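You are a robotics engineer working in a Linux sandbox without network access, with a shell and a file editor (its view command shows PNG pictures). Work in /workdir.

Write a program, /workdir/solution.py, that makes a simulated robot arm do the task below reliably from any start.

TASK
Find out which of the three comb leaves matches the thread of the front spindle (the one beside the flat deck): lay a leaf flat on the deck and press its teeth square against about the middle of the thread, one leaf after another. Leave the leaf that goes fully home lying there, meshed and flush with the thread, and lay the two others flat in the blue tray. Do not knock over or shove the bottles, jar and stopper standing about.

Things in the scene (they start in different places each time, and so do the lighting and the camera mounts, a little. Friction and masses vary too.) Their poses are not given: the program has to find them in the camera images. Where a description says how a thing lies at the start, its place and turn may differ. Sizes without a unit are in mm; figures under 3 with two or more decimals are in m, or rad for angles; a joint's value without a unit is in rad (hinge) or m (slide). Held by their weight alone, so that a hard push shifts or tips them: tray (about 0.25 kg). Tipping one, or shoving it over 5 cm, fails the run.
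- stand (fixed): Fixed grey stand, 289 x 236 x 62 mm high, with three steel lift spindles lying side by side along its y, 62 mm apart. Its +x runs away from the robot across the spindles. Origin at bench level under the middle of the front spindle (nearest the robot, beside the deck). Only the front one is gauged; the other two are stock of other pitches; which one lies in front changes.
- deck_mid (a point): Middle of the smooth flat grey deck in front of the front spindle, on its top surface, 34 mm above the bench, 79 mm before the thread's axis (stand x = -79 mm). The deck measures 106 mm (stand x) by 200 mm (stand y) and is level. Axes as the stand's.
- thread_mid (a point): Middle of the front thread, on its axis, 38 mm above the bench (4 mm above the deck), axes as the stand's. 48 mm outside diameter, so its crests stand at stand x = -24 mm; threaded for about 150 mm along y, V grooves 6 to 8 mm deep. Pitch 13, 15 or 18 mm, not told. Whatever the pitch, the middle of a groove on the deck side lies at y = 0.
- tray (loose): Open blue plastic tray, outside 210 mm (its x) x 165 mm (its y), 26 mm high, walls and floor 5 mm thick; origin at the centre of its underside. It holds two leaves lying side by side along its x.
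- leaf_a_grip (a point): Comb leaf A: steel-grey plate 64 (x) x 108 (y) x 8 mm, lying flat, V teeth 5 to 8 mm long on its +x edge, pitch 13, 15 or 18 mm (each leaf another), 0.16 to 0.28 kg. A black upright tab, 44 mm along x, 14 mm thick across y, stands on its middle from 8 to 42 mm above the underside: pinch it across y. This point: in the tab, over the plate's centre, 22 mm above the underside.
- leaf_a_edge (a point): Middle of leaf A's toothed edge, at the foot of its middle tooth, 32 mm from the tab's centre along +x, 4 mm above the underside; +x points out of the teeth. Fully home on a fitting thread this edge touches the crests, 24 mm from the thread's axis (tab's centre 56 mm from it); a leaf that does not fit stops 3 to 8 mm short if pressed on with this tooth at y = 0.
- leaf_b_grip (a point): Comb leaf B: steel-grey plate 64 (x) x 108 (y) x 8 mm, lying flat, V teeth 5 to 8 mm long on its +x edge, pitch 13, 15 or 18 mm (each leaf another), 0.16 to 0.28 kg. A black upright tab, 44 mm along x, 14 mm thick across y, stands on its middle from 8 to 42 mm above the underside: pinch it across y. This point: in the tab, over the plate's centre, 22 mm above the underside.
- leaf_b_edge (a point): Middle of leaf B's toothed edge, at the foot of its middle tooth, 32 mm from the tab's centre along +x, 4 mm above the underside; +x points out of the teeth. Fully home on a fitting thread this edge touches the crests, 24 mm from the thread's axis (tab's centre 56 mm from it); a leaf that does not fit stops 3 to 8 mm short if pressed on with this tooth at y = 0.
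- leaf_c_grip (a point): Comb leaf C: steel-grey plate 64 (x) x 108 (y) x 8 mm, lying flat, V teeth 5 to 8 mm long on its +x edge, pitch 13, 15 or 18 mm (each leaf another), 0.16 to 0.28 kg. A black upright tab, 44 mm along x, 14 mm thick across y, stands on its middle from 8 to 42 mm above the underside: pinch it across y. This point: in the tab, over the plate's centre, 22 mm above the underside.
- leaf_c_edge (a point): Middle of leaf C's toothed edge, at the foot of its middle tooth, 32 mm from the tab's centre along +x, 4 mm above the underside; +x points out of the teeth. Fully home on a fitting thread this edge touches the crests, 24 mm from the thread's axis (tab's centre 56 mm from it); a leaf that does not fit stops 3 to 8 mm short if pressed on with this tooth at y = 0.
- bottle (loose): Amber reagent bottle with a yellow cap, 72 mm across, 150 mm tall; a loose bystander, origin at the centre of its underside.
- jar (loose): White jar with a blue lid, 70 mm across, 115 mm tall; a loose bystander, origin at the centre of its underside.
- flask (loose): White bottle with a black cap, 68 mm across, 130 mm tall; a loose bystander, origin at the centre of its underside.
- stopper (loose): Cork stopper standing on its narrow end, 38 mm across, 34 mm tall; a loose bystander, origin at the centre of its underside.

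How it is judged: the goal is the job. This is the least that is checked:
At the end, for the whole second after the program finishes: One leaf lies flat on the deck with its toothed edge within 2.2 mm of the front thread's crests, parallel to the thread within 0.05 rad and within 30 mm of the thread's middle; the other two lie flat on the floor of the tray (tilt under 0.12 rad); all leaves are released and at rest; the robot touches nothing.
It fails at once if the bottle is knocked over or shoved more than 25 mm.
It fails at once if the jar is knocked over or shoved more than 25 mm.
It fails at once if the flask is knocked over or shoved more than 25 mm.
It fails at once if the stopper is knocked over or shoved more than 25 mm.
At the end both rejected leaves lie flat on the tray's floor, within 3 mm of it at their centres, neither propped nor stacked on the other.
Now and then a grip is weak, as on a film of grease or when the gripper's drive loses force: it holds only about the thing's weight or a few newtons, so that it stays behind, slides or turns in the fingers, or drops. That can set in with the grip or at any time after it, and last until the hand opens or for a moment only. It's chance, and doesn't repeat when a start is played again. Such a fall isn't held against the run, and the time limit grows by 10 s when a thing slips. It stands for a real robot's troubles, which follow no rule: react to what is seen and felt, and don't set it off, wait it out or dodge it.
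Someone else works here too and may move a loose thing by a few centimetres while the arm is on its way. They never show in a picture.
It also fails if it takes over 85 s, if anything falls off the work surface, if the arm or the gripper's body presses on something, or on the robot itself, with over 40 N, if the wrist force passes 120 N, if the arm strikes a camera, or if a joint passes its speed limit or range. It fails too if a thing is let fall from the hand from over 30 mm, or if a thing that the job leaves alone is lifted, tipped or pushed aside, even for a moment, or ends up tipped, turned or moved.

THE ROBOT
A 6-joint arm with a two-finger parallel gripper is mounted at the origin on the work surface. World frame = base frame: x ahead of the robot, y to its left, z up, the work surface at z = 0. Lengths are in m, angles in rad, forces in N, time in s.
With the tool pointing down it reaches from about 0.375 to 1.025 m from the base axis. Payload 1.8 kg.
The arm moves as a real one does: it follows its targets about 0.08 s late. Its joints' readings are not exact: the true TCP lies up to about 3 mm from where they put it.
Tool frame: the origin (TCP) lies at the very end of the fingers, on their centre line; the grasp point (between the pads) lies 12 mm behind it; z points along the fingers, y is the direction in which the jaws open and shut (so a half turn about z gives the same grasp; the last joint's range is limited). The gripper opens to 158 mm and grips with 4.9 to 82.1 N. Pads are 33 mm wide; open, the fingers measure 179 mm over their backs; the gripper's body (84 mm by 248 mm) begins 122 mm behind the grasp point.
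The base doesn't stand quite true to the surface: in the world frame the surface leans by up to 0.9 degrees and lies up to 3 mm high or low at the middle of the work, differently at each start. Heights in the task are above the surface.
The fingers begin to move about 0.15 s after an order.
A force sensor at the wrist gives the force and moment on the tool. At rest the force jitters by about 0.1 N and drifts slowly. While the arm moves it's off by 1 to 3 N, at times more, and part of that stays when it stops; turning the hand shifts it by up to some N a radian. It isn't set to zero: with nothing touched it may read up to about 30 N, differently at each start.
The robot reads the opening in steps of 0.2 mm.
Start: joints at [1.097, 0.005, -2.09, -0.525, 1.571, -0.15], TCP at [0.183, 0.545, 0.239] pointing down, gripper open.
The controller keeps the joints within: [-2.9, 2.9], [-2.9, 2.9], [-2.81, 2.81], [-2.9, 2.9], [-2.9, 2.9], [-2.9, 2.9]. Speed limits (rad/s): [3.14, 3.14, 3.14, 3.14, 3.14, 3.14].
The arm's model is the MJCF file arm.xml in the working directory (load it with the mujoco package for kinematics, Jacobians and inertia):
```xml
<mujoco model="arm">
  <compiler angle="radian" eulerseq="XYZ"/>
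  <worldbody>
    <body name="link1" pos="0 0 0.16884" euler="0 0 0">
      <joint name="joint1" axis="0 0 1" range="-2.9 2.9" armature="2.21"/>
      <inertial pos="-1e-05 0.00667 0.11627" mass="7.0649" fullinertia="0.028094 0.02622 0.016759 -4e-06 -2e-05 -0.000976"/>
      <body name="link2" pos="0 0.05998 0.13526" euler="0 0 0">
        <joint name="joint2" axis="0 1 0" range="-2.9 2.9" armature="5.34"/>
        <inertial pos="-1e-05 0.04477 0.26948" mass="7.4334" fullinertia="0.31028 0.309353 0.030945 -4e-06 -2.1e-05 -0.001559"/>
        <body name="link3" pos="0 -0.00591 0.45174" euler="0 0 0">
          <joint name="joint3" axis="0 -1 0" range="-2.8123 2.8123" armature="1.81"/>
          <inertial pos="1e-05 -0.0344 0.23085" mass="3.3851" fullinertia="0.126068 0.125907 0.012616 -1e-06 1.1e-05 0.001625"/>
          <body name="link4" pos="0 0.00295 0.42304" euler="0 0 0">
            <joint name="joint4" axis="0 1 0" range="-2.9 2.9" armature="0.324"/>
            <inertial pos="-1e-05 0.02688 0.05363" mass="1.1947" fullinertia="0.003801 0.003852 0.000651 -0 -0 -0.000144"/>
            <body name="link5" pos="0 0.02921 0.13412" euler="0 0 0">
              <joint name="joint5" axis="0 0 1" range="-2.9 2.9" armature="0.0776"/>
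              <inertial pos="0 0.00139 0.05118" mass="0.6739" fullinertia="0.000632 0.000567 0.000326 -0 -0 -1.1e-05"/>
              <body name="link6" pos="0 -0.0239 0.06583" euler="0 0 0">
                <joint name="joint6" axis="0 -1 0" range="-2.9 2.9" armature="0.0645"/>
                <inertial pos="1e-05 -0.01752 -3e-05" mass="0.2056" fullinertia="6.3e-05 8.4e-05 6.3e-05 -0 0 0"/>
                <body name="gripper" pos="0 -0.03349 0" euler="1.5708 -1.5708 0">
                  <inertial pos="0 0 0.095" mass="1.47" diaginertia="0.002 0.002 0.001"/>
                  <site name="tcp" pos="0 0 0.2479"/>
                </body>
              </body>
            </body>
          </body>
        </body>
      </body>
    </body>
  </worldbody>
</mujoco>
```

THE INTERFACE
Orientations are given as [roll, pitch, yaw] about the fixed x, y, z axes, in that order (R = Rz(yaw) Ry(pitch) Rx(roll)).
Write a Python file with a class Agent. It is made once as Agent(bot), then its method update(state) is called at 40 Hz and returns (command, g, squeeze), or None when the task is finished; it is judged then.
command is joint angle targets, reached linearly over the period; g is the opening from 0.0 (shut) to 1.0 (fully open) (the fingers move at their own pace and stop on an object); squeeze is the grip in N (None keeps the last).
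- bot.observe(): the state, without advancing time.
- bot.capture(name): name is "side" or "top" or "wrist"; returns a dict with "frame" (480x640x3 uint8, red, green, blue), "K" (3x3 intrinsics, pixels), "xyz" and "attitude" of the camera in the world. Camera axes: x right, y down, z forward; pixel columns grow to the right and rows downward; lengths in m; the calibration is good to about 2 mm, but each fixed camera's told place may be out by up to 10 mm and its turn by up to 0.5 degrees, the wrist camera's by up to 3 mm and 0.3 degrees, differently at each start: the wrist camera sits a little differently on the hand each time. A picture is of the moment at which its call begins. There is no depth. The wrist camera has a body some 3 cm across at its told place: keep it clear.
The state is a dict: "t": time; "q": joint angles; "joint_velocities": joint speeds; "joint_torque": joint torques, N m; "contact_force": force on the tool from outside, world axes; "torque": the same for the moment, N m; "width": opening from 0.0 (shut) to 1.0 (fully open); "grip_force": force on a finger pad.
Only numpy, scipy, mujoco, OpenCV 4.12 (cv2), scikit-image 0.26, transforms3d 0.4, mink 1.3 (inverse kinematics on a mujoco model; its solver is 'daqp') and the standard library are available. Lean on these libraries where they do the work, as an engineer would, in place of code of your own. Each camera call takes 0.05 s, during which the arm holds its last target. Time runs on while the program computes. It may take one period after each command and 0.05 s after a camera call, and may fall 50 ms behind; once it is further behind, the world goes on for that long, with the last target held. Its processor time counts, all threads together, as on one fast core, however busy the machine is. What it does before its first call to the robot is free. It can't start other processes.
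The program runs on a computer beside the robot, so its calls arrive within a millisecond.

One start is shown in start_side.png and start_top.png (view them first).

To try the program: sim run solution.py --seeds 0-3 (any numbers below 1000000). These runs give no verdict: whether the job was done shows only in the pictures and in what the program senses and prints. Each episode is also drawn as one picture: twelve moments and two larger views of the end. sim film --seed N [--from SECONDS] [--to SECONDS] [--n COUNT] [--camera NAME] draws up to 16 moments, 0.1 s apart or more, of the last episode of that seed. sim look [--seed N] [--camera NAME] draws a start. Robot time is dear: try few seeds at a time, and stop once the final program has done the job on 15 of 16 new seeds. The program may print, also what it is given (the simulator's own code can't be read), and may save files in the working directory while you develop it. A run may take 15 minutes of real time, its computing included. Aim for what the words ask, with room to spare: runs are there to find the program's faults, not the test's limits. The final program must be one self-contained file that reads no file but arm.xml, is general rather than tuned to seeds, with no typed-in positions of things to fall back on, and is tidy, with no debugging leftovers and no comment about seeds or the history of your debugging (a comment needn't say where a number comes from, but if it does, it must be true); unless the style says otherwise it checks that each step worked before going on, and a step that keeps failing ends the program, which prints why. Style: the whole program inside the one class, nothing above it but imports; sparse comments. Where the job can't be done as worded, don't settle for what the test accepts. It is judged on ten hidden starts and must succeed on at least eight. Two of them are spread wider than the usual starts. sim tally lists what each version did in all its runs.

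View /workdir/start_side.png

View /workdir/start_top.png

```bash
cd /workdir; ls -la; cat arm.xml; sim --help; nproc; python -V
```

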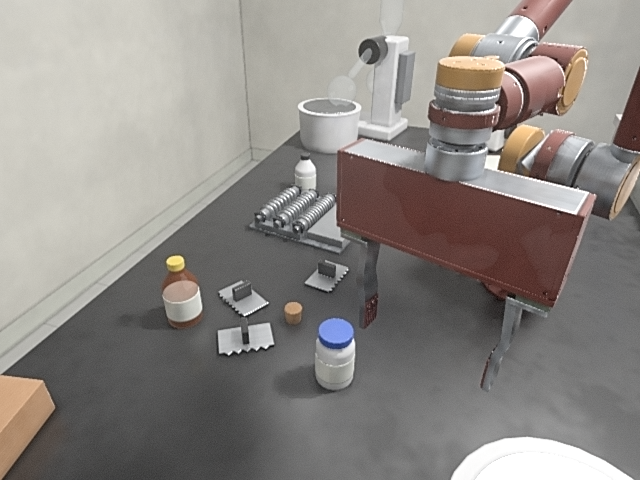

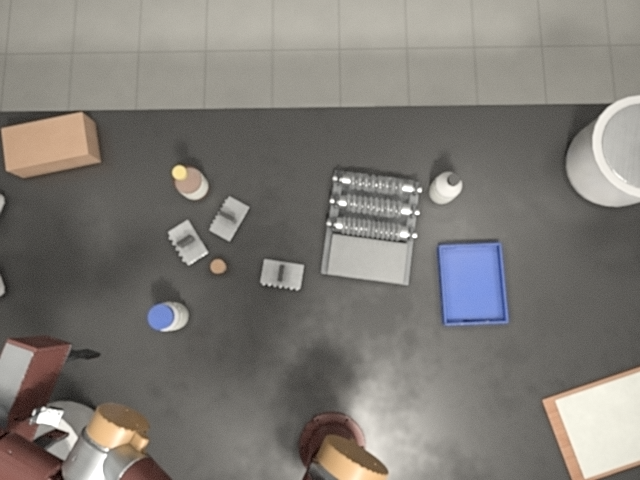

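```text
total 808
drwxr-xr-x  3 agent agent   4096 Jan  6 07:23 .
drwxr-xr-x 23 root  root    4096 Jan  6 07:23 ..
-rw-r--r--  1 agent agent   2087 Jan  1  1970 arm.xml
drwxr-xr-x  2 agent agent   4096 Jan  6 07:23 pics
-rw-r--r--  1 agent agent 413646 Jan  1  1970 start_side.png
-rw-r--r--  1 agent agent 394656 Jan  1  1970 start_top.png
<mujoco model="arm">
  <compiler angle="radian" eulerseq="XYZ"/>
  <worldbody>
    <body name="link1" pos="0 0 0.16884" euler="0 0 0">
      <joint name="joint1" axis="0 0 1" range="-2.9 2.9" armature="2.21"/>
      <inertial pos="-1e-05 0.00667 0.11627" mass="7.0649" fullinertia="0.028094 0.02622 0.016759 -4e-06 -2e-05 -0.000976"/>
      <body name="link2" pos="0 0.05998 0.13526" euler="0 0 0">
        <joint name="joint2" axis="0 1 0" range="-2.9 2.9" armature="5.34"/>
        <inertial pos="-1e-05 0.04477 0.26948" mass="7.4334" fullinertia="0.31028 0.309353 0.030945 -4e-06 -2.1e-05 -0.001559"/>
        <body name="link3" pos="0 -0.00591 0.45174" euler="0 0 0">
          <joint name="joint3" axis="0 -1 0" range="-2.8123 2.8123" armature="1.81"/>
          <inertial pos="1e-05 -0.0344 0.23085" mass="3.3851" fullinertia="0.126068 0.125907 0.012616 -1e-06 1.1e-05 0.001625"/>
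          <body name="link4" pos="0 0.00295 0.42304" euler="0 0 0">
            <joint name="joint4" axis="0 1 0" range="-2.9 2.9" armature="0.324"/>
            <inertial pos="-1e-05 0.02688 0.05363" mass="1.1947" fullinertia="0.003801 0.003852 0.000651 -0 -0 -0.000144"/>
            <body name="link5" pos="0 0.02921 0.13412" euler="0 0 0">
              <joint name="joint5" axis="0 0 1" range="-2.9 2.9" armature="0.0776"/>
              <inertial pos="0 0.00139 0.05118" mass="0.6739" fullinertia="0.000632 0.000567 0.000326 -0 -0 -1.1e-05"/>
              <body name="link6" pos="0 -0.0239 0.06583" euler="0 0 0">
                <joint name="joint6" axis="0 -1 0" range="-2.9 2.9" armature="0.0645"/>
                <inertial pos="1e-05 -0.01752 -3e-05" mass="0.2056" fullinertia="6.3e-05 8.4e-05 6.3e-05 -0 0 0"/>
                <body name="gripper" pos="0 -0.03349 0" euler="1.5708 -1.5708 0">
                  <inertial pos="0 0 0.095" mass="1.47" diaginertia="0.002 0.002 0.001"/>
                  <site name="tcp" pos="0 0 0.2479"/>
                </body>
              </body>
            </body>
          </body>
        </body>
      </body>
    </body>
  </worldbody>
</mujoco>usage: sim [-h] {run,look,film,tally} ...

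positional arguments:
  {run,look,film,tally}

options:
  -h, --help            show this help message and exit
4
Python 3.13.15
```

```bash
cd /workdir; sim run --help; sim look --help; sim film --help; sim tally --help; for s in 1 2 3 4 5 6; do sim look --seed $s --camera top; done; sim look --seed 1 --camera wrist; ls pics
```

```text
usage: sim run [-h] [--seeds SEEDS] [--film] program

positional arguments:
  program

options:
  -h, --help     show this help message and exit
  --seeds SEEDS
  --film
usage: sim look [-h] [--seed SEED] [--camera CAMERA]

options:
  -h, --help       show this help message and exit
  --seed SEED
  --camera CAMERA
usage: sim film [-h] [--seed SEED] [--from START] [--to STOP] [--n N]
                [--camera CAMERA]

options:
  -h, --help       show this help message and exit
  --seed SEED
  --from START
  --to STOP
  --n N
  --camera CAMERA
usage: sim tally [-h] [program]

positional arguments:
  program

options:
  -h, --help  show this help message and exit
picture: /workdir/pics/look_1.png
picture: /workdir/pics/look_2.png
picture: /workdir/pics/look_3.png
picture: /workdir/pics/look_4.png
picture: /workdir/pics/look_5.png
picture: /workdir/pics/look_6.png
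picture: /workdir/pics/look_7.png
look_1.png
look_2.png
look_3.png
look_4.png
look_5.png
look_6.png
look_7.png
```

```bash
cd /workdir; python -c "
import cv2,numpy as np
im=[cv2.imread(f'pics/look_{i}.png') for i in range(1,7)]
print(im[0].shape)
cv2.imwrite('m.png',np.vstack([np.hstack(im[0:2]),np.hstack(im[2:4]),np.hstack(im[4:6])]))"
```

View /workdir/m.png

View /workdir/pics/look_7.png

```text
(480, 640, 3)
```

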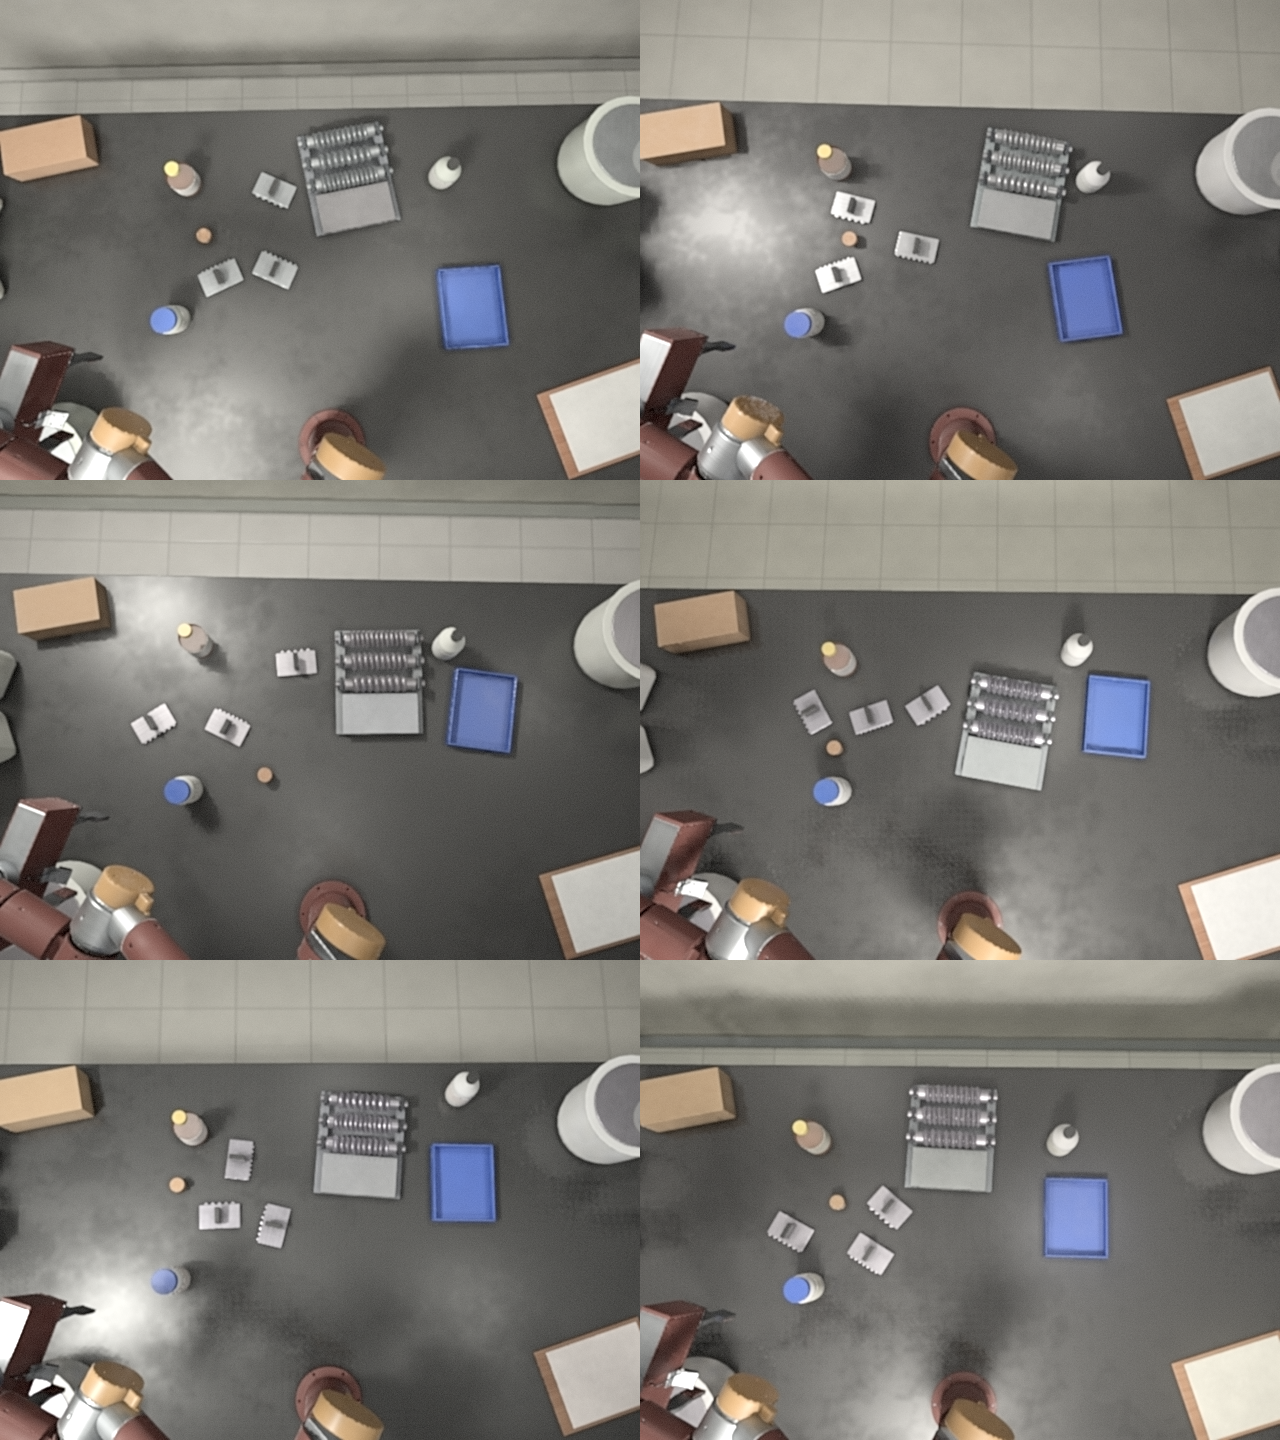

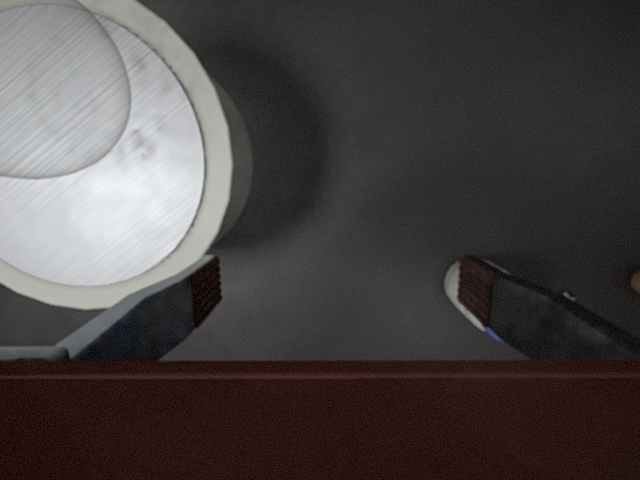

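```bash
cd /workdir; mkdir -p dev data; cat > dev/e0.py <<'E'
import numpy as np, mujoco, pickle, time, os
class Agent:
    def __init__(s,bot):
        s.bot=bot
        m=mujoco.MjModel.from_xml_path('arm.xml'); d=mujoco.MjData(m)
        st=bot.observe(); print(st)
        d.qpos[:]=st['q']; mujoco.mj_kinematics(m,d)
        R=d.site_xmat[0].reshape(3,3); p=d.site_xpos[0]
        print(p,R)
        from scipy.spatial.transform import Rotation as Ro
        o={}
        for n in ['top','side','wrist']:
            c=bot.capture(n); o[n]=c; print(n,{k:v for k,v in c.items() if k!='frame'})
        Rc=Ro.from_euler('xyz',c['attitude']).as_matrix()
        print(R.T@(np.array(c['xyz'])-p), R.T@Rc)
        k=len(os.listdir('data'))
        pickle.dump(o,open(f'data/start_{int(time.time()*1000)}.pkl','wb'))
    def update(s,st): return None
E
sim run dev/e0.py --seeds 0-1; ls data pics
```

```text
seed 0: ran (1.45 s)
  peaks (forces smoothed over 0.04 s; joint_speed as a share of its limit): {'wrist_N': 0.11, 'joint_speed': 0.0}
  printed:
    {'t': 0.0, 'q': array([ 1.0965219 ,  0.00551687, -2.09050011, -0.51834009,  1.57084519,
           -0.15050655]), 'joint_velocities': array([-0.00247369, -0.00029435,  0.00049669, -0.0002535 , -0.00483782,
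           -0.00024845]), 'joint_torque': array([ 2.86971089e-02, -3.83353372e+01,  3.09023204e+01, -5.56536520e+00,
           -1.89575794e-02,  2.59460799e-02]), 'contact_force': array([ 2.22053875,  4.10345777, -6.8628032 ]), 'torque': array([ 0.10320086, -0.13235453, -0.04443931]), 'grip_force': 0.0, 'width': 1.000418039016975}
    [0.18192476 0.54323248 0.23706068] [[ 0.31813374  0.94804048 -0.00318923]
     [ 0.94802149 -0.31814788 -0.00609758]
     [-0.0067954  -0.00108361 -0.99997632]]
    top {'K': array([[442.1483661 ,   0.        , 320.33863395],
           [  0.        , 442.1483661 , 244.2429558 ],
           [  0.        ,   0.        ,   1.        ]]), 'xyz': array([0.3783644 , 0.00598553, 1.19140776]), 'attitude': array([-3.02005927,  0.00668137, -1.5809745 ])}
    side {'K': array([[446.58856353,   0.        , 322.60789202],
           [  0.        , 446.58856353, 234.85300629],
           [  0.        ,   0.        ,   1.        ]]), 'xyz': array([0.19724476, 0.95097065, 0.63062365]), 'attitude': array([-2.10245447, -0.01656506, -2.80381273])}
    wrist {'K': array([[352.75846466,   0.        , 327.90027814],
           [  0.        , 352.75846466, 244.03988932],
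           [  0.        ,   0.        ,   1.        ]]), 'xyz': array([0.19611225, 0.61227721, 0.46389641]), 'attitude': array([ 2.93842012e+00,  1.45218872e-03, -3.23308312e-01])}
    [ 0.06842797 -0.00876193 -0.22729662] [[ 4.69591477e-04 -9.80779668e-01 -1.95117973e-01]
     [ 9.99999823e-01  5.31861329e-04 -2.66748278e-04]
     [ 3.65396992e-04 -1.95117813e-01  9.80779744e-01]]
seed 1: ran (1.45 s)
  peaks (forces smoothed over 0.04 s; joint_speed as a share of its limit): {'wrist_N': 2.56, 'joint_speed': 0.01}
  printed:
    {'t': 0.0, 'q': array([ 1.09672199,  0.01004705, -2.09945203, -0.51909654,  1.57098717,
           -0.15050127]), 'joint_velocities': array([-0.00488294,  0.01636014, -0.0296999 ,  0.02159452, -0.00453716,
            0.0009198 ]), 'joint_torque': array([ -0.28192255, -24.34827272,  24.05869771,  -5.37435944,
             0.03877576,   0.06006364]), 'contact_force': array([ 0.56564831, -4.02917361, -1.77282953]), 'torque': array([-0.03349941,  0.02215805, -0.04160701]), 'grip_force': 0.0, 'width': 1.000418039016975}
    [0.17960227 0.53904928 0.22963667] [[ 0.31787322  0.94808933 -0.00912324]
     [ 0.94793566 -0.3179887  -0.01735454]
     [-0.01935474 -0.0031317  -0.99980777]]
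    top {'K': array([[442.1483661 ,   0.        , 320.33863395],
           [  0.        , 442.1483661 , 244.2429558 ],
           [  0.        ,   0.        ,   1.        ]]), 'xyz': array([0.37060611, 0.02900828, 1.208353  ]), 'attitude': array([-3.02268236,  0.00490849, -1.5907539 ])}
    side {'K': array([[446.58856353,   0.        , 322.60789202],
           [  0.        , 446.58856353, 234.85300629],
           [  0.        ,   0.        ,   1.        ]]), 'xyz': array([0.20466846, 0.9706393 , 0.63790376]), 'attitude': array([-2.10356536,  0.00525336, -2.83052379])}
    wrist {'K': array([[352.75846466,   0.        , 327.90027814],
           [  0.        , 352.75846466, 244.03988932],
           [  0.        ,   0.        ,   1.        ]]), 'xyz': array([0.19503609, 0.61029809, 0.45407404]), 'attitude': array([ 2.92294935,  0.00383315, -0.32327333])}
    [ 0.06810135 -0.00872655 -0.22577153] [[ 3.49140981e-04 -9.80207613e-01 -1.97972002e-01]
     [ 9.99999698e-01  4.79784920e-04 -6.11944897e-04]
     [ 6.94817028e-04 -1.97971728e-01  9.80207484e-01]]
2 run
data:
start_1799220324926.pkl
start_1799220327122.pkl

pics:
look_1.png
look_2.png
look_3.png
look_4.png
look_5.png
look_6.png
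look_7.png
```

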